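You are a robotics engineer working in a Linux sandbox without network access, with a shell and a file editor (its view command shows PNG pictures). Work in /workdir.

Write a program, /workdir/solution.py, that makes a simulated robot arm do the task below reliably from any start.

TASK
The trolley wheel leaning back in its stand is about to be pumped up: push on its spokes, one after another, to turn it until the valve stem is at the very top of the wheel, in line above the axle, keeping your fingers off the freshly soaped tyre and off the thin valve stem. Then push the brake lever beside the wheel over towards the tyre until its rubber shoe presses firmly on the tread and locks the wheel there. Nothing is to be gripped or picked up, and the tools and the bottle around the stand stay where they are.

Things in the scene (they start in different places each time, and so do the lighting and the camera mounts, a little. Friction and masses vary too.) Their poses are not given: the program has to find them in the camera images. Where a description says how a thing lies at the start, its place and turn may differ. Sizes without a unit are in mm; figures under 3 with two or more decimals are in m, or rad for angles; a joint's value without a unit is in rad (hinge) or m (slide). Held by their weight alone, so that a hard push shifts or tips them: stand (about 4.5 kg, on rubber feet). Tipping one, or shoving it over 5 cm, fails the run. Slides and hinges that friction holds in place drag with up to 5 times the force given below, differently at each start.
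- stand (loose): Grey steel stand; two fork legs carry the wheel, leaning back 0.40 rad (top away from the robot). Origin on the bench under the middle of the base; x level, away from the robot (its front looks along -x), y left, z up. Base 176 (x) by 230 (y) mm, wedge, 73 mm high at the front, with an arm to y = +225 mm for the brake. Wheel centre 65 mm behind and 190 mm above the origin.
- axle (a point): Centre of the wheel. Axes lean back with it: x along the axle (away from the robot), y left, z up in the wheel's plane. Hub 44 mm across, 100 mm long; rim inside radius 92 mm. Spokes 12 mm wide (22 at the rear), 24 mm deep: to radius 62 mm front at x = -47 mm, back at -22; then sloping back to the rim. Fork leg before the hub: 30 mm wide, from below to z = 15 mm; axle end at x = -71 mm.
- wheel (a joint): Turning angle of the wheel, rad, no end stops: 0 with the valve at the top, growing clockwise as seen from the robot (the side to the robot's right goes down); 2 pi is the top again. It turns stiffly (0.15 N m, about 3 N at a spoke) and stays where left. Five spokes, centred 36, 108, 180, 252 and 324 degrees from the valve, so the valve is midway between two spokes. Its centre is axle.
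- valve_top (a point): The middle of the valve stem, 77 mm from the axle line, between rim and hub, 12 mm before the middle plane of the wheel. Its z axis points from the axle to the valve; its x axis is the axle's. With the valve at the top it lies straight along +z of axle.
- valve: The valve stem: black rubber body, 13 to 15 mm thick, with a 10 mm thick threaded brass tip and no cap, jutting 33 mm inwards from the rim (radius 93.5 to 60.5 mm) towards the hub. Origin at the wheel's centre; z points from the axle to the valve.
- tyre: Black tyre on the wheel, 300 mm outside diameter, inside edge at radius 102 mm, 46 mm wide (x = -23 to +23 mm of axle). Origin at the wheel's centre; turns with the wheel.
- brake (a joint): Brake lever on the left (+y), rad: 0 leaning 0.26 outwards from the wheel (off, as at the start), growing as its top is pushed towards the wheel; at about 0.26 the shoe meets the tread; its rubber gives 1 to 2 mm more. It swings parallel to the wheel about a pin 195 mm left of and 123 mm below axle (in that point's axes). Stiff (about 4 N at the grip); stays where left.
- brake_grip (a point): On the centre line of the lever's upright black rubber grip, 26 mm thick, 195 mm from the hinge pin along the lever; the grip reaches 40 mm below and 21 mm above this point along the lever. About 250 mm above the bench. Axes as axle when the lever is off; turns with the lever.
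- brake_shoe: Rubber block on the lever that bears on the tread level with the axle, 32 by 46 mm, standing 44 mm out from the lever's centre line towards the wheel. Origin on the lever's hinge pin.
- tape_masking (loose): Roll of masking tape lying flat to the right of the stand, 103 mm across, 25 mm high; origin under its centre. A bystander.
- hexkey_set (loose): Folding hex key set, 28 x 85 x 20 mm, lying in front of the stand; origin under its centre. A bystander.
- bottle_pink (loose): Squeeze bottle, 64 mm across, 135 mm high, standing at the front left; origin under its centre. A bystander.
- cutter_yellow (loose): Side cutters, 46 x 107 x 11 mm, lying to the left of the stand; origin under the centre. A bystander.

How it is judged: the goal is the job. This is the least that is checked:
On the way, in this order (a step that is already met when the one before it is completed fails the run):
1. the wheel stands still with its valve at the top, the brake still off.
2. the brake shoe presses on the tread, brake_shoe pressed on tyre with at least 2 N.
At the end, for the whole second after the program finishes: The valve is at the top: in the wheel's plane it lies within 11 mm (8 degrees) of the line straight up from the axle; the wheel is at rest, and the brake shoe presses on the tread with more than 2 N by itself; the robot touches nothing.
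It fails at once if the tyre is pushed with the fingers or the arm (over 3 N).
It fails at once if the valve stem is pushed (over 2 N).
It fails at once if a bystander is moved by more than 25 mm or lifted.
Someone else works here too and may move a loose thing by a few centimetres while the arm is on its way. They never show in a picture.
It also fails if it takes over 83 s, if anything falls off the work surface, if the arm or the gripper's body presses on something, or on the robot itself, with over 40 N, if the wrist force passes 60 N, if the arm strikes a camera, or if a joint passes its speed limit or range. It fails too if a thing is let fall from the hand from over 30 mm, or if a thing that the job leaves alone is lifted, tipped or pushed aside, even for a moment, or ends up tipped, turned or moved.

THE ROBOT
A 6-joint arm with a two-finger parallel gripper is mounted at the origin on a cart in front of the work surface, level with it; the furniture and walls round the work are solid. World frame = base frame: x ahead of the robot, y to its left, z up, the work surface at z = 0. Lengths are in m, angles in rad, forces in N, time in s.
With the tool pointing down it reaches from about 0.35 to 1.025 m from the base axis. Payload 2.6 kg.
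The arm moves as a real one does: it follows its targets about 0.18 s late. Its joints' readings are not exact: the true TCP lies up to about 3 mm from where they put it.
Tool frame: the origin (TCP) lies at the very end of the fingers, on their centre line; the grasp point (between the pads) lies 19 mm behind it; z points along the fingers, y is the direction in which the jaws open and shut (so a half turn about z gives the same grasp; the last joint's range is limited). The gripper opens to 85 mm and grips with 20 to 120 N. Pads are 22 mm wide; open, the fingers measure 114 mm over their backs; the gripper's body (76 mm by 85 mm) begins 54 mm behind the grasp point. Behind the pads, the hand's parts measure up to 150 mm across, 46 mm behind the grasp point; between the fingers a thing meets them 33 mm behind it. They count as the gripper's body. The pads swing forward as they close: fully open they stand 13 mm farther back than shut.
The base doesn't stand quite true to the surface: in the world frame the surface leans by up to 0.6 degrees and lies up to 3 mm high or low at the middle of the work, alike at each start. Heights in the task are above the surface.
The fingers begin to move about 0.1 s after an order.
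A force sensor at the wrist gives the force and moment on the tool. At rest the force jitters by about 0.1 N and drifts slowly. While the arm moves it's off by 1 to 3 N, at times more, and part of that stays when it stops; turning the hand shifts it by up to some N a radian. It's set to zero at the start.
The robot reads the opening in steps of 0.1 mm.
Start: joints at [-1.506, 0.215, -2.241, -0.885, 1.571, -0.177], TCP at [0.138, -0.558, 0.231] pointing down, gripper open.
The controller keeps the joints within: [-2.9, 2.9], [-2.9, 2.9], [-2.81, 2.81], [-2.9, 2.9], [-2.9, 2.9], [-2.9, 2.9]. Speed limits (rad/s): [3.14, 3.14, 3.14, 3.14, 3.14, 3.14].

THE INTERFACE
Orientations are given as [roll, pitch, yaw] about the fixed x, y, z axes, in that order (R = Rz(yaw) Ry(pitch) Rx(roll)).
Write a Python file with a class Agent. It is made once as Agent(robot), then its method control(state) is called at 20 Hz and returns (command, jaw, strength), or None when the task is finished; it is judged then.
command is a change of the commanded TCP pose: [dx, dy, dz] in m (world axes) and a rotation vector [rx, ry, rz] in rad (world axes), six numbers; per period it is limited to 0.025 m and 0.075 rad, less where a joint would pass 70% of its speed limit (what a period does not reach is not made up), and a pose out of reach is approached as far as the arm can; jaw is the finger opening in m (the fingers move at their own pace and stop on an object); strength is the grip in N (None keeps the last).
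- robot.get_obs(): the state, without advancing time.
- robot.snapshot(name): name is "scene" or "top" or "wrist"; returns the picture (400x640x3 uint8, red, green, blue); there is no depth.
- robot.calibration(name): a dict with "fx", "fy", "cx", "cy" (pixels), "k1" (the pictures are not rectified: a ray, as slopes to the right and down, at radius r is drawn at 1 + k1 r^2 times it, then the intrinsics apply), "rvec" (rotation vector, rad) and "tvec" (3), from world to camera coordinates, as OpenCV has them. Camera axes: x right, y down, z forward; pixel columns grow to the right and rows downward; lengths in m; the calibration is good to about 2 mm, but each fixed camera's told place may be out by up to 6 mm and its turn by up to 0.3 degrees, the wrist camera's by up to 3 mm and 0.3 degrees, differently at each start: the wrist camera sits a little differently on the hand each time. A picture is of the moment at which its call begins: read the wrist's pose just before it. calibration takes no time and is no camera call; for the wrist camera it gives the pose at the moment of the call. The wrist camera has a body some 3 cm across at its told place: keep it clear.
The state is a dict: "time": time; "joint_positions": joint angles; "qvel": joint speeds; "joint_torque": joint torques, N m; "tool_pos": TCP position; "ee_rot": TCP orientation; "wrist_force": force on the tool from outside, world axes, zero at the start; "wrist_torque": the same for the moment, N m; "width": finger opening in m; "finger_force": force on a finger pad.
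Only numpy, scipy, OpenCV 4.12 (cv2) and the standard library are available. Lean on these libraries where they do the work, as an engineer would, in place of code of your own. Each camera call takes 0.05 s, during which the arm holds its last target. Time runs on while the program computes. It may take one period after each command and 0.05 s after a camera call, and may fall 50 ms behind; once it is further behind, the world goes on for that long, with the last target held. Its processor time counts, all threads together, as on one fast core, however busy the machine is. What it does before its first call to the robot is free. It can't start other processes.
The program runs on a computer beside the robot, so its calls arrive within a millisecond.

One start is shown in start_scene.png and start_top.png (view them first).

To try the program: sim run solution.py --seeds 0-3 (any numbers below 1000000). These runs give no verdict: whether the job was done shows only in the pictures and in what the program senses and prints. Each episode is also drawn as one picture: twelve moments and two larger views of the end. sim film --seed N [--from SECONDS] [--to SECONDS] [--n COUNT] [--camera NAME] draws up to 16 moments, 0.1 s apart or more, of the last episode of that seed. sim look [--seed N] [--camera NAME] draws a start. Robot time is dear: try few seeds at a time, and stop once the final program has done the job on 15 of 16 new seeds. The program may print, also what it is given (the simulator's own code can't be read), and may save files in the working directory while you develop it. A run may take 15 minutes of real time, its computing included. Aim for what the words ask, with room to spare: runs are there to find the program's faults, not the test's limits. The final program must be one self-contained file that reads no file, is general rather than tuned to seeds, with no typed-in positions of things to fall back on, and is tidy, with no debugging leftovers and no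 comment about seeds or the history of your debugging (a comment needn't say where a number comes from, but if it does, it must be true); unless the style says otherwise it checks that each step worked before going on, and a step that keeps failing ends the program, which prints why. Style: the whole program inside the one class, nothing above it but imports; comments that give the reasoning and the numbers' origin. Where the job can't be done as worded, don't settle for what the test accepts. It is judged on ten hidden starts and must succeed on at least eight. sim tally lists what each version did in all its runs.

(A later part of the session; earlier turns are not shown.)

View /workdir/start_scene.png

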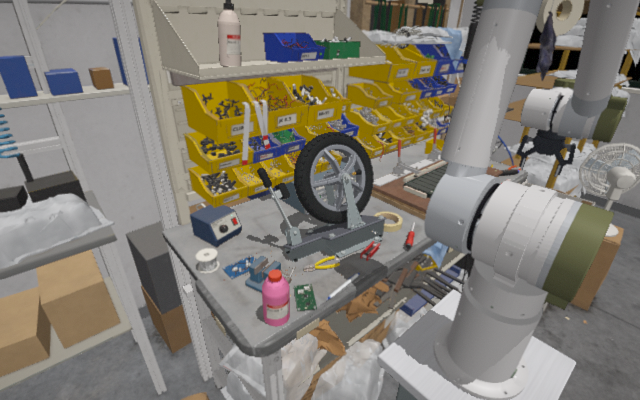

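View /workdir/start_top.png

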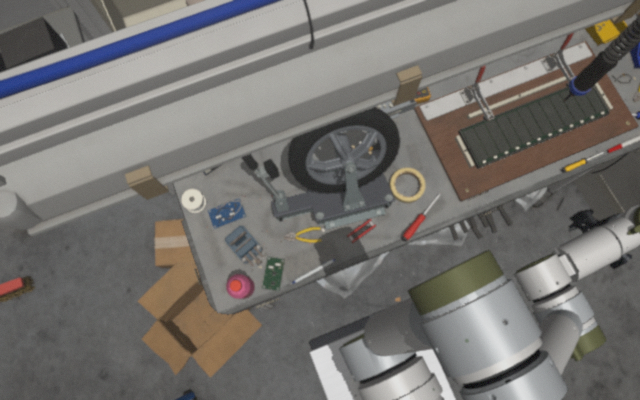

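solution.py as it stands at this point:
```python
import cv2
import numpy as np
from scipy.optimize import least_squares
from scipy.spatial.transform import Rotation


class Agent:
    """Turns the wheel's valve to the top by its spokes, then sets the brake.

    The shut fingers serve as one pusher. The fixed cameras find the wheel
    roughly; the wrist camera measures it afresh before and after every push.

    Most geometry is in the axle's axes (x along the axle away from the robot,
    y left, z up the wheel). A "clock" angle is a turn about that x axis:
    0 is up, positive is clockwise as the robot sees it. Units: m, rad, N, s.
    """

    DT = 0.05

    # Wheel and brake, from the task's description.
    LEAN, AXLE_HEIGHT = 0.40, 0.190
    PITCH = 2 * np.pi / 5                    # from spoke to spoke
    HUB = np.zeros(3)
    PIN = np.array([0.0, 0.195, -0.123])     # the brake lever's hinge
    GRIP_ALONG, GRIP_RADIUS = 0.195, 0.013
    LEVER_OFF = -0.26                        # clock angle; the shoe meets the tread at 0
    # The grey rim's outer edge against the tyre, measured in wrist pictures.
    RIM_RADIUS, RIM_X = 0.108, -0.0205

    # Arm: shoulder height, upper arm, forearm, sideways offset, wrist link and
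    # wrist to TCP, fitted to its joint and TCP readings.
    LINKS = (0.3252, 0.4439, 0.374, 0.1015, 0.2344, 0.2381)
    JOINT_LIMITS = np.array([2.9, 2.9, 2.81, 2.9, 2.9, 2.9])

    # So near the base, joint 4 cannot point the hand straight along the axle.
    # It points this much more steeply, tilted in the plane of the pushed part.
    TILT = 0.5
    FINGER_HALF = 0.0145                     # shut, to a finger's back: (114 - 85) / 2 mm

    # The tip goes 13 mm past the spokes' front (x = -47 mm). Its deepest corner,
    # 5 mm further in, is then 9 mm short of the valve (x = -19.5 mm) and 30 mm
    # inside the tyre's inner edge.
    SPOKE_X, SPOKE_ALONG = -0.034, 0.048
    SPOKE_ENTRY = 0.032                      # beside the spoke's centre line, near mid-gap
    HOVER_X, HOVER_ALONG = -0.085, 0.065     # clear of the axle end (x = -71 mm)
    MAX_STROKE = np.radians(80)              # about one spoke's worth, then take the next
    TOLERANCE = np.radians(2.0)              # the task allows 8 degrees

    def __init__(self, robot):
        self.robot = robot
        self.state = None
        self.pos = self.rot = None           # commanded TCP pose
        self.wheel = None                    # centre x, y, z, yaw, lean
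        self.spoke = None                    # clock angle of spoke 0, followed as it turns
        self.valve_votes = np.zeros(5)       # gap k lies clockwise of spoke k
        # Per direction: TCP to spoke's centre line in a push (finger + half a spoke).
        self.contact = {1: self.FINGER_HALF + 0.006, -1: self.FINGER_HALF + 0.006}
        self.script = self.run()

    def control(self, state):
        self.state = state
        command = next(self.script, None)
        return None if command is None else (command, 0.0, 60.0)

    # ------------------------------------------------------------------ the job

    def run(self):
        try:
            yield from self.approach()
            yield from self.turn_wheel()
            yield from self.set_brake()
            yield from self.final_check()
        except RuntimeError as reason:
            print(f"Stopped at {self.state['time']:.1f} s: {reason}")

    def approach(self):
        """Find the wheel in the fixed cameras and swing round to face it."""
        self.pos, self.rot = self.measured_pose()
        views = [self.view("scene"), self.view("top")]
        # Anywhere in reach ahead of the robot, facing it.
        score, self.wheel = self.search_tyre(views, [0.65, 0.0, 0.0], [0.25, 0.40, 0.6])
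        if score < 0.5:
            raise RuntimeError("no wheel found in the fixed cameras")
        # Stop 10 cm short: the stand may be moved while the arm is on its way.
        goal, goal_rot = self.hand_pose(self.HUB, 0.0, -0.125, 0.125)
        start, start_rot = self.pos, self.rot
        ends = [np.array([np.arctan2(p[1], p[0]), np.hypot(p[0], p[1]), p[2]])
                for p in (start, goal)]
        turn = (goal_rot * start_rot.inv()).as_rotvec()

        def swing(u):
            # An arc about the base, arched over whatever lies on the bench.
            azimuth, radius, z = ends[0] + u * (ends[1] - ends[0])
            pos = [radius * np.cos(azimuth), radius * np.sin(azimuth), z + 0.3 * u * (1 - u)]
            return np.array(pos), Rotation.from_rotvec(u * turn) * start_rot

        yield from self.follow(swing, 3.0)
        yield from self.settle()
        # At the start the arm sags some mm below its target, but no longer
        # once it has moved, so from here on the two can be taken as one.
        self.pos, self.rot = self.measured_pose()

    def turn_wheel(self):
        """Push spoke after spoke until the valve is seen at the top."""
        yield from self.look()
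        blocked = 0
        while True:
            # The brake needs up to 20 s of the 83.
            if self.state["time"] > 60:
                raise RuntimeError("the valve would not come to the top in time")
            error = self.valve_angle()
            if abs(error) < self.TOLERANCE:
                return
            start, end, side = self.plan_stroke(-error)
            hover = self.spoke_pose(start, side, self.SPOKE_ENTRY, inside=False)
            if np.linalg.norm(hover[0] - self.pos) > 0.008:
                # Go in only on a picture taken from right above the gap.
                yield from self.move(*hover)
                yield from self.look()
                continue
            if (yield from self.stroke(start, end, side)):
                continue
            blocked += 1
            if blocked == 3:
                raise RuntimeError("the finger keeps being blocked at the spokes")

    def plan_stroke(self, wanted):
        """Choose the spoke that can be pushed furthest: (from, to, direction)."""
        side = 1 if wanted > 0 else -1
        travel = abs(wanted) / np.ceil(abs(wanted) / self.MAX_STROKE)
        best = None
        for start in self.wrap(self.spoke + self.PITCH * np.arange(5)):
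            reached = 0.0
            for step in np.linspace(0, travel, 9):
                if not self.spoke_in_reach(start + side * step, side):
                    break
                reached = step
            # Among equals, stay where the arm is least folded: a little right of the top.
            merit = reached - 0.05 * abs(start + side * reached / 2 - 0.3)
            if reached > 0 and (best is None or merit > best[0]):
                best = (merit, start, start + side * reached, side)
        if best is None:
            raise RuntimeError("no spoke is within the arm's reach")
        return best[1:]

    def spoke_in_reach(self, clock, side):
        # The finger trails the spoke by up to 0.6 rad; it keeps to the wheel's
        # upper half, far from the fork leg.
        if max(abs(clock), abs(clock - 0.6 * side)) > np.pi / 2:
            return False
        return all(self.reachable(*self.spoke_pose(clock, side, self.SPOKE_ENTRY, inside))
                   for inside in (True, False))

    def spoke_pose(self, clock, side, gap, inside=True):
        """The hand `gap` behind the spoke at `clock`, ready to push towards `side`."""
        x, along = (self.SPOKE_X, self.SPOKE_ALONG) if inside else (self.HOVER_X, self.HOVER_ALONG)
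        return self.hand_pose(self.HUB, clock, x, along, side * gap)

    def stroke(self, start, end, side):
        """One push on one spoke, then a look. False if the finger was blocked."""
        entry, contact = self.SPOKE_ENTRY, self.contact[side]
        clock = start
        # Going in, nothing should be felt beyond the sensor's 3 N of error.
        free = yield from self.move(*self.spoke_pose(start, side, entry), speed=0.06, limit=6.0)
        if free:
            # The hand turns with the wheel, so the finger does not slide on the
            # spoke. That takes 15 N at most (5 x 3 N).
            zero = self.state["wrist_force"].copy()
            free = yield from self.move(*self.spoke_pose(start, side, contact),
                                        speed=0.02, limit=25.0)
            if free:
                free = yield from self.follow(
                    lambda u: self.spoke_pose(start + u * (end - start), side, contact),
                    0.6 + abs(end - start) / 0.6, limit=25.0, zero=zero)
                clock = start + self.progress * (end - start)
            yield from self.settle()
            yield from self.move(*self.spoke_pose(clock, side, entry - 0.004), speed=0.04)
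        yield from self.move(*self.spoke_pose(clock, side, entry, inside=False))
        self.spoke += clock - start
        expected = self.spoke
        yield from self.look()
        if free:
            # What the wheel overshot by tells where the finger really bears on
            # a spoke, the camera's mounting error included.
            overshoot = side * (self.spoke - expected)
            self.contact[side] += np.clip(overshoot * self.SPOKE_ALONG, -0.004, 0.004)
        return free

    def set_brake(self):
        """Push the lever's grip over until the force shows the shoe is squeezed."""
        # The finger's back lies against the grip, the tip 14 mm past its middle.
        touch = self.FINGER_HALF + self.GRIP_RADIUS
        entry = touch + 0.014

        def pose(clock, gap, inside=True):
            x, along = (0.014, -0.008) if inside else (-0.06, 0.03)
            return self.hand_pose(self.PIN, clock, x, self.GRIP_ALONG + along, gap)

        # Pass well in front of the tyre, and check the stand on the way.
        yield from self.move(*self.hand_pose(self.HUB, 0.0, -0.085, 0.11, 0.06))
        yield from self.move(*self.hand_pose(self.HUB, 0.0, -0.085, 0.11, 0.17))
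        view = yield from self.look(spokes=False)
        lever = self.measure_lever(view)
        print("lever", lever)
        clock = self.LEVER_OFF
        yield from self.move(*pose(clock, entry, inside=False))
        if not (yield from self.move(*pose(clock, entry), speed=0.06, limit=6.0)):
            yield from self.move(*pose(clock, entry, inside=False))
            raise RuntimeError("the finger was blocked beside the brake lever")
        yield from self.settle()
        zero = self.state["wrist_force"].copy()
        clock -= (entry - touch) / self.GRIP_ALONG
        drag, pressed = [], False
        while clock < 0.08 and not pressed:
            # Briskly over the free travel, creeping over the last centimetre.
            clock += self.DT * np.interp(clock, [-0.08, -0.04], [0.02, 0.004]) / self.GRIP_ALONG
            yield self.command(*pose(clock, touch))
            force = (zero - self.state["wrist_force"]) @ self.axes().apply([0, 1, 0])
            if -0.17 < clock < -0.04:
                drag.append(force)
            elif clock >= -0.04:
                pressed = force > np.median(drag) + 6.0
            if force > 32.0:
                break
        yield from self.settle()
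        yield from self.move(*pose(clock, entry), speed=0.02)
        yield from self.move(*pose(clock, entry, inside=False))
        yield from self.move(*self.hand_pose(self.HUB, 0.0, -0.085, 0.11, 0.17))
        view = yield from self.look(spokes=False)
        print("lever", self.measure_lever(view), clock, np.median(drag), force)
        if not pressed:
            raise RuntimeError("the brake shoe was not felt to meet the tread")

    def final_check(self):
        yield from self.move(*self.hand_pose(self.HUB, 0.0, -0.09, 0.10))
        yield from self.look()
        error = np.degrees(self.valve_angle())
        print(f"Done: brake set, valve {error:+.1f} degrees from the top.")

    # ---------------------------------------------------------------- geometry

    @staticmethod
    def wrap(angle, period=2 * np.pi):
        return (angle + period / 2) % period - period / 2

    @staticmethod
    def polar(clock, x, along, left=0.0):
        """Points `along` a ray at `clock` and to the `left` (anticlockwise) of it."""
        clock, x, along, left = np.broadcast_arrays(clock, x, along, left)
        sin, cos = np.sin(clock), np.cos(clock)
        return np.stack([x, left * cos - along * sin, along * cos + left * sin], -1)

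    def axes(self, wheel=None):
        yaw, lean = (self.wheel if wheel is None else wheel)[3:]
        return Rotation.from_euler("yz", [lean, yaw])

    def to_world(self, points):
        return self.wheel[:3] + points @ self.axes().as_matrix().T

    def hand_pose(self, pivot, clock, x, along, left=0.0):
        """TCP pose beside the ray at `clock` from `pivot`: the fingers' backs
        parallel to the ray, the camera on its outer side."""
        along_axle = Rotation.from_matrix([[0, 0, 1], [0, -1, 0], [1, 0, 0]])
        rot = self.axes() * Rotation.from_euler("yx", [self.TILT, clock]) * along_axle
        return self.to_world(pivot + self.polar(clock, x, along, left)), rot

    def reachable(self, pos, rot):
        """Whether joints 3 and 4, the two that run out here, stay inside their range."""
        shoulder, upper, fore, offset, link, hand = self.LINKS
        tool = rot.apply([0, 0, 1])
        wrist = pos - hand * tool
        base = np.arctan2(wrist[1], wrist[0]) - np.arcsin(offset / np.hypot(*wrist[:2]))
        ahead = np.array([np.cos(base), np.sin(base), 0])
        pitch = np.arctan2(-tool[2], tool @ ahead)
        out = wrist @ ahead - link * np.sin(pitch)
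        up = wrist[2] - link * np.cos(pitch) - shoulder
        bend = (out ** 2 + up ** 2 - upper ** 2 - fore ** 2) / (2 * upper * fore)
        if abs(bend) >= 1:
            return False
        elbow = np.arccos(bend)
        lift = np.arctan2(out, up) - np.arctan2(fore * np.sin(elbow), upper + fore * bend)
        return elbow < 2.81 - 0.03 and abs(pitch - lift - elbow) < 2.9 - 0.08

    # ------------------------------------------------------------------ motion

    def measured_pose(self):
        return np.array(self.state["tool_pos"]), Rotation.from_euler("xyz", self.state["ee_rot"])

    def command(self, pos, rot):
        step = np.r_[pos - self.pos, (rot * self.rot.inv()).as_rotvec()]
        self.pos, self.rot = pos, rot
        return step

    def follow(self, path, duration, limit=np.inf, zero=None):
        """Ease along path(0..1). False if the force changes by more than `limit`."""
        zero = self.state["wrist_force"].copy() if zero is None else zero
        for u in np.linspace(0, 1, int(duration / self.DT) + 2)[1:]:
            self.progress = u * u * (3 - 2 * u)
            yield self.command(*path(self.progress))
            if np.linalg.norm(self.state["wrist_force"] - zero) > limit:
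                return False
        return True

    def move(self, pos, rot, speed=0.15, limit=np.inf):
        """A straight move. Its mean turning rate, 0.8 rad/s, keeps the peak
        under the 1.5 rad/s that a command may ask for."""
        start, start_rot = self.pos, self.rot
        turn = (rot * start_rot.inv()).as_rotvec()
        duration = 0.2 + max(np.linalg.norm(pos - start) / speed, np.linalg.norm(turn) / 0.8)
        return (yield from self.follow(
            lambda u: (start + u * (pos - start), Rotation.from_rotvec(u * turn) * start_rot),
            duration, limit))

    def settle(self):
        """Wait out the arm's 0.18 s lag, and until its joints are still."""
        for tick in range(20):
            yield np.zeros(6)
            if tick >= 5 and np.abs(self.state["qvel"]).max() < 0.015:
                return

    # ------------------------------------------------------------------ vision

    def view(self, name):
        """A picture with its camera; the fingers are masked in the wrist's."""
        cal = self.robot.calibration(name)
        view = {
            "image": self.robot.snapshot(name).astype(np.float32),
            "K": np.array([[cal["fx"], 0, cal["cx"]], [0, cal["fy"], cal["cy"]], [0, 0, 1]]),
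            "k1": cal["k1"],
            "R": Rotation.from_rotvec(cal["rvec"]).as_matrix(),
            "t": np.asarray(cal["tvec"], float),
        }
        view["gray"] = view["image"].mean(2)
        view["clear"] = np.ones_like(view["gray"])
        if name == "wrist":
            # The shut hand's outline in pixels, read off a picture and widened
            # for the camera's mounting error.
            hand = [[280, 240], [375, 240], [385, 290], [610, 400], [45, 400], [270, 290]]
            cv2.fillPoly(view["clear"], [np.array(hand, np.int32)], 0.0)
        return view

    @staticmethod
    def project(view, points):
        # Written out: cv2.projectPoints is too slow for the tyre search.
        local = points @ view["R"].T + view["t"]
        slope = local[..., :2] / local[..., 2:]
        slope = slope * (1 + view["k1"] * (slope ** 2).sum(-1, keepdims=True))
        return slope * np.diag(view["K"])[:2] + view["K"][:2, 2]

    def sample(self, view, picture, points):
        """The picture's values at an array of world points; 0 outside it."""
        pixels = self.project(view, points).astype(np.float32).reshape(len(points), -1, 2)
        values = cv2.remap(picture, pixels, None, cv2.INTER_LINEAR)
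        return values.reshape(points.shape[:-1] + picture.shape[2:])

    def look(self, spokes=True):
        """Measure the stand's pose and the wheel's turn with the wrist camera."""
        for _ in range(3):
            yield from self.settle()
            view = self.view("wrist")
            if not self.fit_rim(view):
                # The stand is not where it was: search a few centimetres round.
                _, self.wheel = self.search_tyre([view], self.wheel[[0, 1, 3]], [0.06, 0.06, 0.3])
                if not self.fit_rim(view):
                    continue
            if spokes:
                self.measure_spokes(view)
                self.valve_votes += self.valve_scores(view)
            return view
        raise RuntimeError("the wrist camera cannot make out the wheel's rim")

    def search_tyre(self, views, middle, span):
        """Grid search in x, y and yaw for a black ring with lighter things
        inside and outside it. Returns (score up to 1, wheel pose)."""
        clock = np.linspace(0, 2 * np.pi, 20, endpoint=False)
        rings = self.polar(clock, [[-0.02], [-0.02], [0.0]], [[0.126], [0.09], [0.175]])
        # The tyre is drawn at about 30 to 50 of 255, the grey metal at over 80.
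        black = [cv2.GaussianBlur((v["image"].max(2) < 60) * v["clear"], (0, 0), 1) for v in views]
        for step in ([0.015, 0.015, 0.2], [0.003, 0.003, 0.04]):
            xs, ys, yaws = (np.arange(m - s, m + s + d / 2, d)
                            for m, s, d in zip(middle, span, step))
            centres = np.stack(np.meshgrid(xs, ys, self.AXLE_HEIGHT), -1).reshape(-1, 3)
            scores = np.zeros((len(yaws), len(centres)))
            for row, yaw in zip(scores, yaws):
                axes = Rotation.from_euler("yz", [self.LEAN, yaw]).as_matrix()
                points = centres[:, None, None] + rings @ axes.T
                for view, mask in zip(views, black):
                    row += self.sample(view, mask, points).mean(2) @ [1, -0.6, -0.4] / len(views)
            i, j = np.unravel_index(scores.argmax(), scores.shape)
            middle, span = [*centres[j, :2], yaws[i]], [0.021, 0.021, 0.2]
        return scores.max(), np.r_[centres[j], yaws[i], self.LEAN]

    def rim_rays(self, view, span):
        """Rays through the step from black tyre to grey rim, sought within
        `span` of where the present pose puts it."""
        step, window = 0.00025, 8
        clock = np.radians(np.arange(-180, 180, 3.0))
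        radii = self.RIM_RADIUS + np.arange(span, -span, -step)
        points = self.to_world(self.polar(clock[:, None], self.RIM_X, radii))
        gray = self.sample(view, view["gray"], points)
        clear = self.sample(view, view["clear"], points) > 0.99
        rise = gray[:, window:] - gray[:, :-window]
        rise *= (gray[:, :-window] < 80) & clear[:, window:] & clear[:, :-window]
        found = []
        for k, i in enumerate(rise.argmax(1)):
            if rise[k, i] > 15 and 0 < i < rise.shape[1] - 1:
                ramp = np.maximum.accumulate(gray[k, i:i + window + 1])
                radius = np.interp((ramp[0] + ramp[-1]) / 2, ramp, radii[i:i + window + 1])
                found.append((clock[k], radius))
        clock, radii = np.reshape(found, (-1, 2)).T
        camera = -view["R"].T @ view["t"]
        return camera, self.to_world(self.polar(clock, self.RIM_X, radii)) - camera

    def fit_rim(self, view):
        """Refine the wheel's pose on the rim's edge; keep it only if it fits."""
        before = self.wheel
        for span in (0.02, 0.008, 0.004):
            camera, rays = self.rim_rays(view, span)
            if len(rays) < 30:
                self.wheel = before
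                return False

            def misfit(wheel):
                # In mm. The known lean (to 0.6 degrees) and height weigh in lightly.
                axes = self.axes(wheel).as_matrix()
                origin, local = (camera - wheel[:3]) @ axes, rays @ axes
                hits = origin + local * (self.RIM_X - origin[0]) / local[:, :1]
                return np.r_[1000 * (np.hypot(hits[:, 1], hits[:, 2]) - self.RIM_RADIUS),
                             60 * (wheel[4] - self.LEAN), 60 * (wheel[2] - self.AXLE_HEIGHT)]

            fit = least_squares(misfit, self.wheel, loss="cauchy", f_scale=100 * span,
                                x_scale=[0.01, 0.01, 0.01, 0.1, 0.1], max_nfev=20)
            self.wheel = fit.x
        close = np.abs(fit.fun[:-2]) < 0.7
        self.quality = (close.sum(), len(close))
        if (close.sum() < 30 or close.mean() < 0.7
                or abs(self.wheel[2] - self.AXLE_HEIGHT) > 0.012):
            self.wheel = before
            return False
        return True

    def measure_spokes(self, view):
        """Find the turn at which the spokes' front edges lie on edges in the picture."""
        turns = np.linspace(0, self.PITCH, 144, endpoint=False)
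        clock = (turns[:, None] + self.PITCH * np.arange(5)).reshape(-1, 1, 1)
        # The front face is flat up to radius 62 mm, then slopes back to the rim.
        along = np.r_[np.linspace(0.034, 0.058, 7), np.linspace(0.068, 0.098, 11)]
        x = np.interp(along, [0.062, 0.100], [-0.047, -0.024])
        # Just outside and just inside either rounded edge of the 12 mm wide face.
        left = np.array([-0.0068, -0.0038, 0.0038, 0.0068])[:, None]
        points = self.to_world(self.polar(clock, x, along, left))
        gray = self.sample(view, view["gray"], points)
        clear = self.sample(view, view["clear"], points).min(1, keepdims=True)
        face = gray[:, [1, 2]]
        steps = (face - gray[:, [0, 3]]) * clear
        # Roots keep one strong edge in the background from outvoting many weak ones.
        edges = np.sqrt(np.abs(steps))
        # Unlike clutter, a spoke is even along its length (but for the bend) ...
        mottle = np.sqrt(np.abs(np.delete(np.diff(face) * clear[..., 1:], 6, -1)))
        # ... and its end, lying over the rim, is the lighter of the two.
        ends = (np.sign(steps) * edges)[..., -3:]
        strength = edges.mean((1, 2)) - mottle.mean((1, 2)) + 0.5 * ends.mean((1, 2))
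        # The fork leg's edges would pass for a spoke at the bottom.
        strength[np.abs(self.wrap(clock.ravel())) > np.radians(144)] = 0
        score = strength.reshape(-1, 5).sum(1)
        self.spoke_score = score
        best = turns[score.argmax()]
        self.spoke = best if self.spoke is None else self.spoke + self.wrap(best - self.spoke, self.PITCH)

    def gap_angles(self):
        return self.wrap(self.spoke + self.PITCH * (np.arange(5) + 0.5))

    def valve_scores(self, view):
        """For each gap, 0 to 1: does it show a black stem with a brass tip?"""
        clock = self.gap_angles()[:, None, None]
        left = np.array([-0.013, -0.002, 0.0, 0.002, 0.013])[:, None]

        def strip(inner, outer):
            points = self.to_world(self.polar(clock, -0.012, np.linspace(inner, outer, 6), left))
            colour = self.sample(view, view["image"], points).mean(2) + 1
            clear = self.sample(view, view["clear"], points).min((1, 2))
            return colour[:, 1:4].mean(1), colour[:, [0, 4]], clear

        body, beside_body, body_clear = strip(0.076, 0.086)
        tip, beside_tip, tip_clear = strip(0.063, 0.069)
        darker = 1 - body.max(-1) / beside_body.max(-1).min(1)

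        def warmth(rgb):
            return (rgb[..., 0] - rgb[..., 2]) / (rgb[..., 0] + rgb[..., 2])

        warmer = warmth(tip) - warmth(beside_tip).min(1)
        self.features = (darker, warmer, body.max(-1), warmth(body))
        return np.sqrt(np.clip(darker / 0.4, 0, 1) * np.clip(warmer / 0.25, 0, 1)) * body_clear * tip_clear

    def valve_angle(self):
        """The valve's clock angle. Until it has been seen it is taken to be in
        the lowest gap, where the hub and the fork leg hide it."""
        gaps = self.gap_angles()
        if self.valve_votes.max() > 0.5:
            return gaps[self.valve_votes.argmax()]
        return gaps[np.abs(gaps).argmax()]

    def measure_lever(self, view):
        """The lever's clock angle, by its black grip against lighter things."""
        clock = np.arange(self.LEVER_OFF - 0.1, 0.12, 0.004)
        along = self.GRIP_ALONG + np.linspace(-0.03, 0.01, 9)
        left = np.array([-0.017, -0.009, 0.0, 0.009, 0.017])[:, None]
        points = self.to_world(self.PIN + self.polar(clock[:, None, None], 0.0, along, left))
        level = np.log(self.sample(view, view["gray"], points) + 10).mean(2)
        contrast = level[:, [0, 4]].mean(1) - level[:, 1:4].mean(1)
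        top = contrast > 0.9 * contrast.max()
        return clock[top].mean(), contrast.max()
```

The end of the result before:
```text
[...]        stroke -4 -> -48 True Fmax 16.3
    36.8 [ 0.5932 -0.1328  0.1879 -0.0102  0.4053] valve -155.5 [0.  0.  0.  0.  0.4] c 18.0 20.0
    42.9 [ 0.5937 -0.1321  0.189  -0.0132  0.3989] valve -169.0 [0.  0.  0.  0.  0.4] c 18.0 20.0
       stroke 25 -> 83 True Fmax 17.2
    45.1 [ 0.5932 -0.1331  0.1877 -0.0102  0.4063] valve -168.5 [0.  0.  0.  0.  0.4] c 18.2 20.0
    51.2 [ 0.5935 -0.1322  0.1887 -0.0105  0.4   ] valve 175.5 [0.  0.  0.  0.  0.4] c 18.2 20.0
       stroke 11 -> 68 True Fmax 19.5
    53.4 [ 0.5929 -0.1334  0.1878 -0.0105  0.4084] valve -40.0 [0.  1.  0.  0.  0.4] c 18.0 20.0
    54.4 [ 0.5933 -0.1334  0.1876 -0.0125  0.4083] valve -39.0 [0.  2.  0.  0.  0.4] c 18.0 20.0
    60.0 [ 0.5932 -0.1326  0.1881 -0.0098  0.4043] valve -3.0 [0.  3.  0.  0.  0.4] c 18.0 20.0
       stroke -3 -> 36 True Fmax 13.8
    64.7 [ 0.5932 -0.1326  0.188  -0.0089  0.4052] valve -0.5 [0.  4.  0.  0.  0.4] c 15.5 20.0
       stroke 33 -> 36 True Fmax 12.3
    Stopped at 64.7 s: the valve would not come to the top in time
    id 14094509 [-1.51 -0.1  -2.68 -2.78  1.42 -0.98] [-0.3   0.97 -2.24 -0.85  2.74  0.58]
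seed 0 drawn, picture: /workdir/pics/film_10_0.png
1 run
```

```bash
cd /workdir; python3 -c "import matplotlib; print(matplotlib.__version__)"; cat > dev/pl.py <<'E'
import sys,pickle,numpy as np
from scipy.spatial.transform import Rotation as Ro
np.set_printoptions(precision=1,suppress=True,linewidth=200)
log,pics=pickle.load(open('dev/r_%s.pk'%sys.argv[1],'rb'))
t0,t1,k=float(sys.argv[2]),float(sys.argv[3]),int(sys.argv[4])
for st,p,rv in log[::k]:
    if t0<=st['time']<=t1:
        w=[q['wheel'] for q in pics if 'wheel' in q and q['t']<=st['time']][-1]
        A=Ro.from_euler('yz',[w[4],w[3]]);R=Ro.from_euler('xyz',st['ee_rot'])
        l=A.inv().apply(st['tool_pos']-w[:3])
        print('%.2f'%st['time'],'tcp',l*1e3,'clk %.1f'%np.degrees(np.arctan2(-l[1],l[2])),'err(tool)',R.inv().apply(st['tool_pos']-p)*1e3,'F(tool)',R.inv().apply(st['wrist_force']),'Fax',A.inv().apply(st['wrist_force']),'w %.1f'%(st['width']*1e3))
E
python3 dev/pl.py 14094509 45.1 64.7 4; sim film --seed 0 --from 55 --to 59 --n 6 --camera wrist
```

```text
45.20 tcp [-85.5  20.1  69.9] clk -16.1 err(tool) [-0.8  0.1 -0.8] F(tool) [-0.8  0.9  0.1] Fax [-0.3 -0.7 -0.9] w 0.0
45.40 tcp [-84.7  21.   68.4] clk -17.0 err(tool) [-3.2 -0.6 -7.2] F(tool) [-0.7  0.5 -0.3] Fax [-0.6 -0.4 -0.6] w 0.0
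45.60 tcp [-77.5  21.1  66.2] clk -17.7 err(tool) [ -4.   -0.7 -12.3] F(tool) [-1.3  0.4  0.2] Fax [-0.5 -0.2 -1.3] w 0.0
45.80 tcp [-65.6  21.1  62.8] clk -18.5 err(tool) [ -3.6  -0.5 -14. ] F(tool) [-0.1  0.7 -0.9] Fax [-0.8 -0.8  0.2] w 0.0
46.00 tcp [-52.4  21.4  58.6] clk -20.0 err(tool) [ -3.1  -0.4 -12.2] F(tool) [-0.6  1.1  0.2] Fax [-0.1 -0.9 -0.8] w 0.0
46.20 tcp [-41.2  21.7  54.9] clk -21.6 err(tool) [-2.1 -0.2 -6.8] F(tool) [-0.7  1.1  0.4] Fax [ 0.  -0.9 -1. ] w 0.0
46.40 tcp [-35.   21.9  52.9] clk -22.5 err(tool) [-1.  -1.  -0.6] F(tool) [-1.1 -0.1  0.4] Fax [-0.2  0.3 -1.1] w 0.0
46.60 tcp [-33.9  21.6  52.8] clk -22.3 err(tool) [-0.5 -4.3  0.3] F(tool) [-0.8  0.7 -0.1] Fax [-0.5 -0.6 -0.8] w 0.0
46.80 tcp [-33.9  18.8  52.8] clk -19.6 err(tool) [ 0.  -6.1  0.1] F(tool) [-1.3  0.  -0.7] Fax [-1.2  0.1 -0.8] w 0.0
47.00 tcp [-34.   13.7  51.9] clk -14.8 err(tool) [ 0.1 -4.6 -0. ] F(tool) [-1.4 -0.   0.2] Fax [-0.5  0.3 -1.3] w 0.0
47.20 tcp [-33.9   9.7  50.6] clk -10.9 err(tool) [-0.3 -1.5  0.3] F(tool) [-1.1  0.4  0.3] Fax [-0.3 -0.2 -1.2] w 0.0
47.40 tcp [-33.8   9.5  50.6] clk -10.6 err(tool) [-0.7 -2.8  0.6] F(tool) [-1.2 -4.4 -3.3] Fax [-3.5  4.2  1.4] w -0.0
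47.60 tcp [-33.1   9.6  50.3] clk -10.8 err(tool) [-1.7 -6.2  2. ] F(tool) [ -0.  -10.   -9.6] Fax [-8.6  8.6  6.7] w -0.0
47.80 tcp [-32.8   7.4  50.6] clk -8.3 err(tool) [-2.3 -8.7  2.7] F(tool) [  0.  -12.5 -12.2] Fax [-10.9  10.1   9.3] w -0.0
48.00 tcp [-32.8   2.4  50.9] clk -2.7 err(tool) [-2.7 -9.5  2.9] F(tool) [ -0.3 -13.5 -12.2] Fax [-11.   10.2  10.2] w -0.0
48.20 tcp [-32.9  -3.8  50.7] clk 4.3 err(tool) [-2.8 -9.7  2.9] F(tool) [ -0.1 -12.   -9.2] Fax [-8.3  8.3  9.6] w -0.0
48.40 tcp [-33.5  -9.6  50.3] clk 10.8 err(tool) [ -3.  -10.7   2.4] F(tool) [ -2.9 -11.9   3.7] Fax [ 1.7 12.2  3.4] w -0.0
48.60 tcp [-33.6 -15.9  48.6] clk 18.1 err(tool) [ -3.1 -10.5   2.3] F(tool) [-2.2 -9.5  2.5] Fax [1.1 9.  4.3] w -0.0
48.80 tcp [-33.6 -21.8  46.1] clk 25.4 err(tool) [-3.  -9.7  2.3] F(tool) [ -4.4 -10.7   2.9] Fax [ 0.3 10.9  5. ] w -0.0
49.00 tcp [-33.4 -27.8  42. ] clk 33.5 err(tool) [-2.7 -7.   2.3] F(tool) [ -0.7 -10.4  -2.3] Fax [-2.5  5.2  9. ] w -0.0
49.20 tcp [-33.4 -31.5  39.2] clk 38.8 err(tool) [-2.4 -5.4  2. ] F(tool) [ -5.3 -11.5  -1. ] Fax [-3.6  9.   8.2] w -0.0
49.40 tcp [-33.4 -34.   36.8] clk 42.8 err(tool) [-1.8 -3.   1.7] F(tool) [ -4.1 -10.8  -1.6] Fax [-3.5  6.9  8.7] w -0.0
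49.60 tcp [-33.4 -35.1  35.7] clk 44.5 err(tool) [-1.4 -1.5  1.5] F(tool) [ -5.3 -11.5  -0.9] Fax [-3.5  8.3  8.9] w -0.0
49.80 tcp [-33.4 -35.1  35.8] clk 44.5 err(tool) [-1.4 -0.3  1.5] F(tool) [ -4.5 -10.7  -0.5] Fax [-2.7  7.5  8.5] w -0.0
50.00 tcp [-33.4 -35.2  35.8] clk 44.5 err(tool) [-1.3  5.7  1.4] F(tool) [ -5.6 -10.3  -0.8] Fax [-3.5  8.   7.8] w -0.0
50.20 tcp [-33.3 -36.6  36.7] clk 44.9 err(tool) [0.4 8.  1.7] F(tool) [-1.1 -0.2 -0.1] Fax [-0.6  0.9 -0.2] w -0.0
50.40 tcp [-34.6 -37.   42. ] clk 41.4 err(tool) [ 5.3  4.7 18.3] F(tool) [0.9 0.3 0.4] Fax [ 0.8 -0.7 -0.1] w -0.0
50.60 tcp [-50.1 -38.8  46.1] clk 40.1 err(tool) [ 5.1  3.4 27.9] F(tool) [-1.4 -1.1 -0. ] Fax [-0.7  1.6  0.6] w -0.0
50.80 tcp [-72.7 -45.   52.1] clk 40.8 err(tool) [ 2.7  0.8 12.5] F(tool) [-1.1 -0.5 -1.4] Fax [-1.7  0.5  0.3] w -0.0
51.00 tcp [-83.  -47.3  55. ] clk 40.7 err(tool) [ 0.6 -0.9  1.9] F(tool) [-0.3 -0.1 -0.2] Fax [-0.3  0.2 -0. ] w -0.0
51.20 tcp [-83.7 -48.6  52.9] clk 42.6 err(tool) [-0.2  0.8  1. ] F(tool) [-0.1  0.3 -0.2] Fax [-0.2 -0.1 -0.3] w -0.0
51.45 tcp [-84.2 -48.7  53.3] clk 42.4 err(tool) [0.4 1.5 0.1] F(tool) [-0.7  0.2  0.3] Fax [-0.   0.6 -0.5] w -0.0
51.65 tcp [-85.1 -49.2  53.3] clk 42.7 err(tool) [ 1.7  4.  -1.5] F(tool) [-0.6  0.8 -0.1] Fax [-0.4  0.1 -1. ] w -0.0
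51.85 tcp [-85.5 -45.8  54.2] clk 40.2 err(tool) [ 0.4  4.9 -1.2] F(tool) [-0.1  1.3 -1.3] Fax [-1.2 -1.2 -0.8] w -0.0
52.05 tcp [-85.3 -41.9  53.6] clk 38.0 err(tool) [-2.1  6.8  0.5] F(tool) [-1.1  1.  -0.4] Fax [-0.9 -0.1 -1.3] w -0.0
52.25 tcp [-85.1 -38.8  56.7] clk 34.4 err(tool) [-2.1  6.3  0.9] F(tool) [-0.8  0.  -0.1] Fax [-0.5  0.4 -0.6] w -0.0
52.45 tcp [-85.5 -36.2  62.6] clk 30.0 err(tool) [-0.1  4.7 -0.6] F(tool) [ 0.7  0.5 -2.7] Fax [-2.  -1.2  1.5] w -0.0
52.65 tcp [-85.9 -32.8  66. ] clk 26.4 err(tool) [ 0.4  3.7 -1.2] F(tool) [-0.3 -0.4 -0. ] Fax [-0.2  0.5 -0.2] w 0.0
52.85 tcp [-85.8 -30.   67.7] clk 23.9 err(tool) [ 0.3  2.7 -1.1] F(tool) [ 0.3 -0.2  0.6] Fax [ 0.6  0.2 -0. ] w 0.0
53.05 tcp [-85.7 -28.2  68.7] clk 22.3 err(tool) [ 0.9  1.4 -1.3] F(tool) [-0.7  0.9 -0.5] Fax [-0.7 -1.  -0.3] w 0.0
53.25 tcp [-85.1 -27.1  67.4] clk 21.9 err(tool) [-0.   0.3 -0.1] F(tool) [-0.8  0.8  0. ] Fax [-0.4 -0.9 -0.7] w 0.0
53.50 tcp [-85.2 -25.6  67.2] clk 20.9 err(tool) [-0.4  4.   0.3] F(tool) [-1.5  0.3 -0. ] Fax [-0.7 -0.4 -1.3] w 0.0
53.70 tcp [-85.2 -21.   66.9] clk 17.4 err(tool) [-0.4 22.9  0.1] F(tool) [-1.   0.1  0.2] Fax [-0.3 -0.1 -0.9] w 0.0
53.90 tcp [-84.9   0.4  65. ] clk -0.4 err(tool) [-0.3 27.7  0.3] F(tool) [-1.3  0.4 -0.2] Fax [-0.8 -0.5 -1. ] w 0.0
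54.10 tcp [-84.6  25.7  62.7] clk -22.3 err(tool) [-0.4 10.8  0.7] F(tool) [-1.   1.3  1.1] Fax [ 0.4 -1.4 -1.3] w 0.0
54.30 tcp [-84.6  35.7  62. ] clk -29.9 err(tool) [-0.4  0.7  0.7] F(tool) [-0.7  0.2  0.2] Fax [-0.1 -0.3 -0.7] w 0.0
54.55 tcp [-85.4  36.2  62.1] clk -30.2 err(tool) [-0.9  0.2 -2.1] F(tool) [-1.1  0.5 -0. ] Fax [-0.6 -0.6 -0.9] w 0.0
54.75 tcp [-84.   37.1  59.4] clk -32.0 err(tool) [-4.4 -1.1 -8.9] F(tool) [-2.2 -0.1 -0.8] Fax [-1.8  0.  -1.6] w 0.0
54.95 tcp [-74.9  36.4  57.6] clk -32.3 err(tool) [ -4.2  -0.8 -13.1] F(tool) [-1.6  0.4  0. ] Fax [-0.8 -0.5 -1.4] w 0.0
55.15 tcp [-62.3  35.8  54.1] clk -33.5 err(tool) [ -3.8  -0.6 -13.8] F(tool) [-1.5  1.5  0.4] Fax [-0.4 -1.6 -1.4] w 0.0
55.35 tcp [-49.4  35.2  50.2] clk -35.1 err(tool) [ -3.1  -0.5 -11.1] F(tool) [-1.1  1.8  0.5] Fax [-0.  -1.9 -1.1] w 0.0
55.55 tcp [-39.1  34.8  47. ] clk -36.6 err(tool) [-1.8 -0.3 -4.8] F(tool) [-1.3  0.7  0.6] Fax [-0.1 -0.7 -1.3] w 0.0
55.75 tcp [-34.5  34.6  45.6] clk -37.2 err(tool) [-0.8 -1.9 -0.2] F(tool) [-1.3  0.2  0.2] Fax [-0.4 -0.3 -1.2] w 0.0
55.95 tcp [-33.9  34.2  46.2] clk -36.5 err(tool) [-0.  -5.6  0.1] F(tool) [-1.2  0.4 -0.1] Fax [-0.6 -0.5 -1. ] w 0.0
56.15 tcp [-33.7  30.3  45.9] clk -33.4 err(tool) [-0.3 -6.2  0.5] F(tool) [-1.4  0.9 -0.4] Fax [-1.  -0.9 -1. ] w 0.0
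56.35 tcp [-33.2  25.1  44. ] clk -29.7 err(tool) [-2.1 -4.3  2. ] F(tool) [-1.1 -0.2  1.1] Fax [ 0.4  0.1 -1.5] w 0.0
56.55 tcp [-33.5  22.7  44.9] clk -26.8 err(tool) [-1.6 -2.6  1.5] F(tool) [-2.6 -3.3  1.9] Fax [ 0.4  3.1 -3.4] w -0.0
56.75 tcp [-33.5  22.6  45. ] clk -26.7 err(tool) [-2.2 -4.8  1.9] F(tool) [-4.4 -6.9  1.3] Fax [-1.   6.7 -4.8] w -0.0
56.95 tcp [-33.4  22.4  45.7] clk -26.1 err(tool) [-2.8 -8.4  2.4] F(tool) [ -7.2 -12.   -1. ] Fax [-4.5 11.9 -5.8] w -0.0
57.15 tcp [-33.5  18.7  47.3] clk -21.6 err(tool) [-3.2 -9.6  2.5] F(tool) [ -6.3 -11.5   0.2] Fax [-3.  11.9 -4.7] w -0.0
57.35 tcp [-33.5  13.7  48.9] clk -15.7 err(tool) [ -3.3 -10.2   2.5] F(tool) [ -6.  -10.    0.6] Fax [-2.5 10.8 -3.7] w -0.0
57.55 tcp [-33.6   8.   50.1] clk -9.0 err(tool) [ -3.4 -10.1   2.4] F(tool) [ -5.  -10.1  -0.2] Fax [-2.7 10.9 -1.2] w -0.0
57.75 tcp [-33.7   2.1  50.6] clk -2.4 err(tool) [-3.3 -9.3  2.3] F(tool) [ -6.2 -10.6   1.1] Fax [-2.2 12.1 -1.4] w -0.0
57.95 tcp [-33.8  -3.1  50.5] clk 3.5 err(tool) [-3.  -7.8  2. ] F(tool) [-6.  -9.8  2.5] Fax [-0.8 11.7 -0.9] w -0.0
58.15 tcp [-34.2  -6.9  50.9] clk 7.7 err(tool) [-2.1 -6.4  1.1] F(tool) [ -5.8 -10.1   6.2] Fax [ 2.5 12.9 -1.3] w -0.0
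58.35 tcp [-34.6  -9.3  52.5] clk 10.1 err(tool) [-0.3 -5.3 -0.5] F(tool) [-4.4 -9.6  7.2] Fax [ 4.1 12.1 -0.4] w -0.0
58.55 tcp [-34.7  -9.6  52.7] clk 10.3 err(tool) [-0.  -4.8 -0.7] F(tool) [-5.1 -9.2  7.3] Fax [ 3.8 12.1 -1.1] w -0.0
58.75 tcp [-34.7  -9.6  52.7] clk 10.3 err(tool) [-0.1  0.6 -0.8] F(tool) [-4.9 -8.9  7.5] Fax [ 4.2 11.9 -1.1] w -0.0
58.95 tcp [-34.5  -9.3  52.8] clk 10.0 err(tool) [-0.1  4.5 -0.6] F(tool) [-2.2 -3.5  2.6] Fax [ 1.2  4.7 -0.5] w -0.0
59.15 tcp [-34.8  -8.6  54.3] clk 9.0 err(tool) [ 3.   4.1 12.6] F(tool) [-0.5  0.3  0.2] Fax [-0.1  0.  -0.6] w -0.0
59.35 tcp [-45.5  -7.9  59.2] clk 7.6 err(tool) [ 5.5  2.5 26.9] F(tool) [-1.1  0.5 -0.7] Fax [-1.2 -0.1 -0.8] w -0.0
59.55 tcp [-68.2 -10.2  67.4] clk 8.6 err(tool) [ 4.1  0.5 16.9] F(tool) [-0.8  0.8 -1. ] Fax [-1.3 -0.5 -0.7] w -0.0
59.75 tcp [-82.5 -11.6  72.8] clk 9.1 err(tool) [ 1.9 -1.4  1.8] F(tool) [-0.4 -0.3 -0.4] Fax [-0.6  0.4  0. ] w -0.0
59.95 tcp [-83.8 -12.8  70.8] clk 10.2 err(tool) [-0.1  0.1  0.6] F(tool) [-0.9  0.6 -0.1] Fax [-0.6 -0.  -0.9] w -0.0
60.20 tcp [-84.  -12.8  70.4] clk 10.3 err(tool) [-1.4  0.8 -5.6] F(tool) [-0.5 -0.   0.2] Fax [-0.1  0.3 -0.4] w -0.0
60.40 tcp [-80.3 -11.3  69.1] clk 9.3 err(tool) [ -3.    1.  -13.1] F(tool) [-0.9  0.4 -0.6] Fax [-1.  -0.  -0.7] w -0.0
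60.60 tcp [-68.5  -8.9  65.9] clk 7.7 err(tool) [ -2.8   1.8 -14.6] F(tool) [-0.5  0.4  0.1] Fax [-0.2 -0.  -0.7] w -0.0
60.80 tcp [-55.3  -5.   62.4] clk 4.6 err(tool) [ -2.7   1.5 -13.1] F(tool) [-0.1  0.3 -0.1] Fax [-0.2 -0.2 -0.2] w -0.0
61.00 tcp [-43.4  -1.7  59.3] clk 1.6 err(tool) [-2.1  1.  -8.4] F(tool) [-0.1  0.8 -0.1] Fax [-0.1 -0.7 -0.5] w -0.0
61.20 tcp [-35.8   0.4  57.3] clk -0.4 err(tool) [-1.1  0.1 -1.5] F(tool) [-1.   0.2  0.3] Fax [-0.2  0.4 -1. ] w -0.0
61.40 tcp [-34.1   0.5  56.9] clk -0.5 err(tool) [-0.5 -2.6  0.2] F(tool) [-0.8  0.1 -0.8] Fax [-1.1  0.1 -0.3] w -0.0
61.60 tcp [-33.5   0.2  55.5] clk -0.2 err(tool) [-1.1 -6.   1.2] F(tool) [-0.7  0.1  0. ] Fax [-0.3  0.2 -0.6] w -0.0
61.80 tcp [-33.6  -4.6  53. ] clk 5.0 err(tool) [-0.7 -5.2  0.8] F(tool) [-1.3  0.4 -0.1] Fax [-0.7  0.2 -1.1] w -0.0
62.00 tcp [-33.9  -9.   51.1] clk 10.0 err(tool) [-0.1 -3.8  0.2] F(tool) [-0.8  0.1  0.3] Fax [-0.1  0.4 -0.8] w -0.0
62.20 tcp [-33.9  -9.8  50.8] clk 10.9 err(tool) [-0.  -4.   0.1] F(tool) [-2.5 -8.  -0.7] Fax [-1.9  7.8  2.8] w -0.0
62.40 tcp [-34.   -9.8  50.8] clk 11.0 err(tool) [-0.2 -4.6  0.2] F(tool) [ -3.3 -10.3  -1.1] Fax [-2.6  9.9  3.6] w -0.0
62.60 tcp [-34.  -10.1  50.9] clk 11.2 err(tool) [-0.3 -5.5  0.3] F(tool) [ -4.5 -11.3  -0.2] Fax [-2.5 11.5  3. ] w -0.0
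62.80 tcp [-34.  -11.2  50.6] clk 12.5 err(tool) [-0.3 -5.1  0.2] F(tool) [ -3.2 -10.4  -0.7] Fax [-2.3  9.9  3.9] w -0.0
63.00 tcp [-34.  -12.1  50.3] clk 13.5 err(tool) [-0.1 -4.3  0.1] F(tool) [ -4.3 -10.6  -0.9] Fax [-3.  10.5  3.4] w -0.0
63.20 tcp [-34.  -12.2  50.3] clk 13.6 err(tool) [-0.1 -3.9  0.1] F(tool) [ -3.9 -10.5  -0.8] Fax [-2.8 10.2  3.6] w -0.0
63.40 tcp [-34.  -12.2  50.4] clk 13.6 err(tool) [-0.1  1.2  0. ] F(tool) [ -3.7 -10.6  -0.6] Fax [-2.5 10.3  3.8] w -0.0
63.60 tcp [-33.8 -11.9  50.4] clk 13.3 err(tool) [-0.1  6.9  0.2] F(tool) [-0.8 -5.1 -5.2] Fax [-5.   3.   4.4] w -0.0
63.80 tcp [-33.5  -9.5  51.4] clk 10.5 err(tool) [0.2 5.8 4.7] F(tool) [-0.4 -0.   0.8] Fax [ 0.5  0.5 -0.6] w -0.0
64.00 tcp [-36.8  -7.4  56.3] clk 7.4 err(tool) [ 5.1  2.8 23.1] F(tool) [-0.8  0.5 -0.7] Fax [-1.  -0.2 -0.6] w -0.0
64.20 tcp [-56.5  -8.1  62.6] clk 7.3 err(tool) [ 4.5  1.4 25.7] F(tool) [-0.7  0.3 -0.8] Fax [-1.  -0.1 -0.3] w -0.0
64.40 tcp [-77.5 -10.7  70.6] clk 8.6 err(tool) [ 2.2 -0.8  7.4] F(tool) [-1.6 -0.1 -0.6] Fax [-1.3  0.8 -0.8] w -0.0
64.60 tcp [-83.8 -11.6  71.5] clk 9.2 err(tool) [ 0.3 -0.7  1.2] F(tool) [-0.8 -0.2 -0.6] Fax [-0.9  0.4 -0.3] w -0.0
picture: /workdir/pics/part_0_0.png
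Traceback (most recent call last):
  File "<string>", line 1, in <module>
    import matplotlib; print(matplotlib.__version__)
    ^^^^^^^^^^^^^^^^^
ModuleNotFoundError: No module named 'matplotlib'
```

```bash
cd /workdir; python3 - <<'E'
s=open('solution.py').read()
def rep(a,b,new):
    global s
    i=s.index(a); j=s.index(b,i); s=s[:i]+new+s[j:]
rep('    def stroke(','    def set_brake','''    def pushed_to(self, pivot, side, gap):
        """Clock angle of a ray from `pivot` that lies `gap` ahead of the measured
        TCP. The arm gives about 0.4 mm per newton, so its target would not do."""
        _, y, z = self.axes().inv().apply(self.state["tool_pos"] - self.wheel[:3]) - pivot
        return np.arctan2(-y, z) + side * np.arcsin(gap / np.hypot(y, z))

    def stroke(self, start, end, side):
        """One push on one spoke, then a look. False if the finger was blocked."""
        entry, contact = self.SPOKE_ENTRY, self.contact[side]
        is_last = abs(self.valve_angle() + end - start) < self.TOLERANCE
        target = reached = start
        # Going in, nothing should be felt beyond the sensor's 3 N of error.
        free = yield from self.move(*self.spoke_pose(start, side, entry), speed=0.07, limit=6.0)
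        if free:
            # The hand turns with the wheel, so the finger hardly slides on the
            # spoke. That takes up to 15 N (5 x 3 N), plus the finger's friction.
            zero = self.state["wrist_force"].copy()
            yield from self.move(*self.spoke_pose(start, side, contact), speed=0.03)
            # The arm's give leaves the wheel short; the last stroke makes that up.
            for _ in range(4 if is_last else 1):
                origin, rest = target, end - reached
                free = yield from self.follow(
                    lambda u: self.spoke_pose(origin + u * rest, side, contact),
                    0.3 + abs(rest) / 0.6, limit=28.0, zero=zero)
                target = origin + self.progress * rest
                yield from self.settle()
                reached = self.pushed_to(self.HUB, side, contact)
                if not free or side * (end - reached) < np.radians(0.6):
                    break
            yield from self.move(*self.spoke_pose(reached, side, entry - 0.004), speed=0.04)
        yield from self.move(*self.spoke_pose(reached, side, entry, inside=False))
        self.spoke += reached - start
        expected = self.spoke
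        yield from self.look()
        if free:
            # What the wheel overshot by tells where the finger really bears on
            # a spoke, the camera's mounting error included.
            overshoot = side * (self.spoke - expected)
            self.contact[side] += np.clip(overshoot * self.SPOKE_ALONG, -0.004, 0.004)
        return free

''')
s=s.replace('abs(clock - 0.6 * side)) > np.pi / 2','abs(clock - 0.6 * side)) > np.radians(105)')
s=s.replace('''it keeps to the wheel's
        # upper half, far from the fork leg.''','''it keeps some 4 cm
        # from the fork leg at the bottom.''')
s=s.replace('''        return elbow < 2.81 - 0.03 and abs(pitch - lift - elbow) < 2.9 - 0.08''','''        swivel = np.arccos(tool @ np.cross(ahead, [0, 0, 1]))
        # Joint 5 is kept well off pi, where the wrist is singular.
        return elbow < 2.81 - 0.03 and abs(pitch - lift - elbow) < 2.9 - 0.08 and swivel < 2.7''')
s=s.replace('joints 3 and 4, the two that run','joints 3, 4 and 5, the ones that run')
s=s.replace('''    JOINT_LIMITS = np.array([2.9, 2.9, 2.81, 2.9, 2.9, 2.9])\n''','')
s=s.replace('''        self.valve_votes = np.zeros(5)       # gap k lies clockwise of spoke k
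''','''        self.valve_gap = None                # gap k lies clockwise of spoke k
        self.valve_votes = np.zeros(5)
        self.inspected = np.zeros(5, bool)   # gaps that have been in plain view
''')
s=s.replace('self.valve_votes += self.valve_scores(view)','self.track_valve(view)')
rep('    def valve_angle','    def measure_lever','''    def track_valve(self, view):
        """Decide which gap holds the valve. From above, the spokes and the hub
        hide the low gaps: until the valve is seen, one of those is presumed,
        and that guess stands until the gap has come into plain view."""
        gaps = self.gap_angles()
        scores = self.valve_scores(view)
        self.valve_seen = scores > 0.5
        self.valve_votes += np.where(scores > 0.25, scores, 0)
        _, y, z = self.axes().inv().apply(-view["R"].T @ view["t"] - self.wheel[:3])
        plain = np.abs(self.wrap(gaps - np.arctan2(-y, z))) < np.radians(55)
        self.inspected |= plain
        self.valve_votes[plain & (scores < 0.25)] -= 0.5
        if self.valve_votes.max() > 0:
            self.valve_gap = self.valve_votes.argmax()
        elif self.inspected.all():
            raise RuntimeError("no valve was seen in any of the five gaps")
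        elif self.valve_gap is None or self.inspected[self.valve_gap]:
            self.valve_gap = np.argmax(np.abs(gaps) * ~self.inspected)

    def valve_angle(self):
        return self.gap_angles()[self.valve_gap]

''')
rep('        drag, pressed = [], False','        yield from self.move(*pose(clock, entry), speed=0.02)','''        drag, pressed = [], False
        while not pressed:
            lever = self.pushed_to(self.PIN, 1, touch)
            force = (zero - self.state["wrist_force"]) @ self.axes().apply([0, 1, 0])
            if -0.2 < lever < -0.05:
                drag.append(force)
            elif lever >= -0.05:
                pressed = force > np.median(drag) + 6.0
            if force > 32.0 or lever > 0.07:
                break
            # Briskly over the free travel, creeping over the last centimetre.
            clock += self.DT * np.interp(lever, [-0.09, -0.04], [0.02, 0.005]) / self.GRIP_ALONG
            yield self.command(*pose(clock, touch))
        yield from self.settle()
        clock = self.pushed_to(self.PIN, 1, touch)
''')
open('solution.py','w').write(s)
E
bash dev/mk.sh; sim run dev/run.py --seeds 0-1
```

```text
seed 0: ran (43.75 s, 0.1 s of it while the program computed)
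  peaks (forces smoothed over 0.04 s; joint_speed as a share of its limit): {'wrist_N': 18.64, 'joint_speed': 0.28}
  printed:
    4.0 [ 0.5927 -0.1329  0.1883 -0.0104  0.4066] valve 27.5 [ 0.   0.   0.  -0.5  0.3] c 20.5 20.5
    6.0 [ 0.5931 -0.132   0.1888 -0.0097  0.4007] valve 170.5 [-0.5  0.   0.  -0.5 -0.2] c 20.5 20.5
    11.3 [ 0.5929 -0.1331  0.1879 -0.0093  0.4063] valve 117.5 [-1.   0.   0.  -0.5 -0.7] c 20.5 20.5
       stroke 62 -> 6 True Fmax 14.2
    16.6 [ 0.5931 -0.1343  0.1879 -0.0169  0.4115] valve 59.0 [-1.5  0.   0.  -0.5 -1.2] c 20.5 20.6
       stroke 9 -> -49 True Fmax 17.6
    18.9 [ 0.5929 -0.1327  0.1881 -0.0083  0.4046] valve 60.0 [-2.   1.   0.  -0.5 -1.2] c 20.5 20.2
    25.0 [ 0.593  -0.1341  0.1877 -0.0152  0.4116] valve 0.0 [-2.5  2.   0.  -0.5 -1.2] c 20.5 20.2
       stroke 24 -> -36 True Fmax 15.2
    27.3 [ 0.5939 -0.1334  0.1885 -0.0132  0.4031] valve 0.0 [-2.5  2.   0.  -0.5 -1.2] c 20.5 20.6
    lever (np.float64(-0.26999999999999985), np.float32(1.2966042))
    42.4 [ 0.5903 -0.1447  0.1891 -0.0362  0.3997] valve 0.0 [-2.5  2.   0.  -0.5 -1.2] c 20.5 20.6
    lever (np.float64(0.00800000000000034), np.float32(1.2955403)) 0.07488652060334745 -5.0668993630166 -17.697738777008013
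    Stopped at 42.4 s: the brake shoe was not felt to meet the tread
    id 14244226 [-1.51 -0.1  -2.67 -2.8   1.32 -1.  ] [ 0.2   0.98 -2.24 -0.85  2.56  0.14]
seed 1: ran (57.06 s, 0.11 s of it while the program computed)
  peaks (forces smoothed over 0.04 s; joint_speed as a share of its limit): {'wrist_N': 17.06, 'joint_speed': 0.35}
  printed:
    4.0 [ 0.5985 -0.1012  0.1877  0.1825  0.4086] valve -173.5 [-0.5  0.   0.   0.  -0.5] c 20.5 20.5
    5.2 [ 0.5989 -0.1012  0.1875  0.1817  0.4134] valve -173.5 [-1.  0.  0.  0. -1.] c 20.5 20.5
    10.7 [ 0.6    -0.1012  0.1904  0.1876  0.4047] valve -120.5 [-1.5  0.   0.   0.  -1.5] c 20.5 20.5
       stroke 7 -> 64 True Fmax 8.4
    12.9 [ 0.5989 -0.1017  0.1866  0.182   0.411 ] valve -120.5 [-1.5  0.   0.  -0.5 -2. ] c 20.2 20.5
    18.5 [ 0.5997 -0.1011  0.1898  0.1847  0.406 ] valve -65.0 [-1.5  0.   0.  -1.  -2.5] c 20.2 20.5
       stroke -12 -> 48 True Fmax 8.0
    20.7 [ 0.5986 -0.1025  0.1858  0.1753  0.4136] valve -136.5 [-1.5  0.  -0.5 -1.5 -2.5] c 19.5 20.5
    26.5 [ 0.5994 -0.101   0.1894  0.1846  0.408 ] valve -71.5 [-1.5  0.  -1.  -2.  -2.5] c 19.5 20.5
       stroke -28 -> 40 True Fmax 10.2
    31.3 [ 0.6003 -0.1016  0.1908  0.1867  0.4028] valve -38.0 [-1.5  0.  -1.5 -2.5 -2.5] c 19.8 20.5
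       stroke 36 -> 72 True Fmax 8.6
    33.5 [ 0.599  -0.1014  0.1871  0.1816  0.4109] valve -38.0 [-1.5  1.  -2.  -2.5 -2.5] c 18.3 20.5
    38.5 [ 0.5994 -0.101   0.1893  0.1847  0.4091] valve -1.0 [-1.5  2.  -2.5 -2.5 -2.5] c 18.3 20.5
       stroke -2 -> 36 True Fmax 7.4
    40.8 [ 0.5994 -0.1015  0.1878  0.1825  0.4076] valve -1.0 [-1.5  2.  -2.5 -2.5 -2.5] c 18.0 20.5
    lever (np.float64(-0.27399999999999985), np.float32(1.1264033))
    55.7 [ 0.5985 -0.1112  0.1876  0.1653  0.4078] valve -1.0 [-1.5  2.  -2.5 -2.5 -2.5] c 18.0 20.5
    lever (np.float64(0.004000000000000337), np.float32(1.0429764)) 0.0746495558339804 -5.465819192115426 -16.1866804295344
    Stopped at 55.7 s: the brake shoe was not felt to meet the tread
    id 14244226 [-1.51 -0.12 -2.71 -2.73  1.42 -0.85] [ 0.21  0.92 -2.24 -0.82  2.64  0.08]
seed 0 drawn, picture: /workdir/pics/film_12_0.png
seed 1 drawn, picture: /workdir/pics/film_12_1.png
2 run
```

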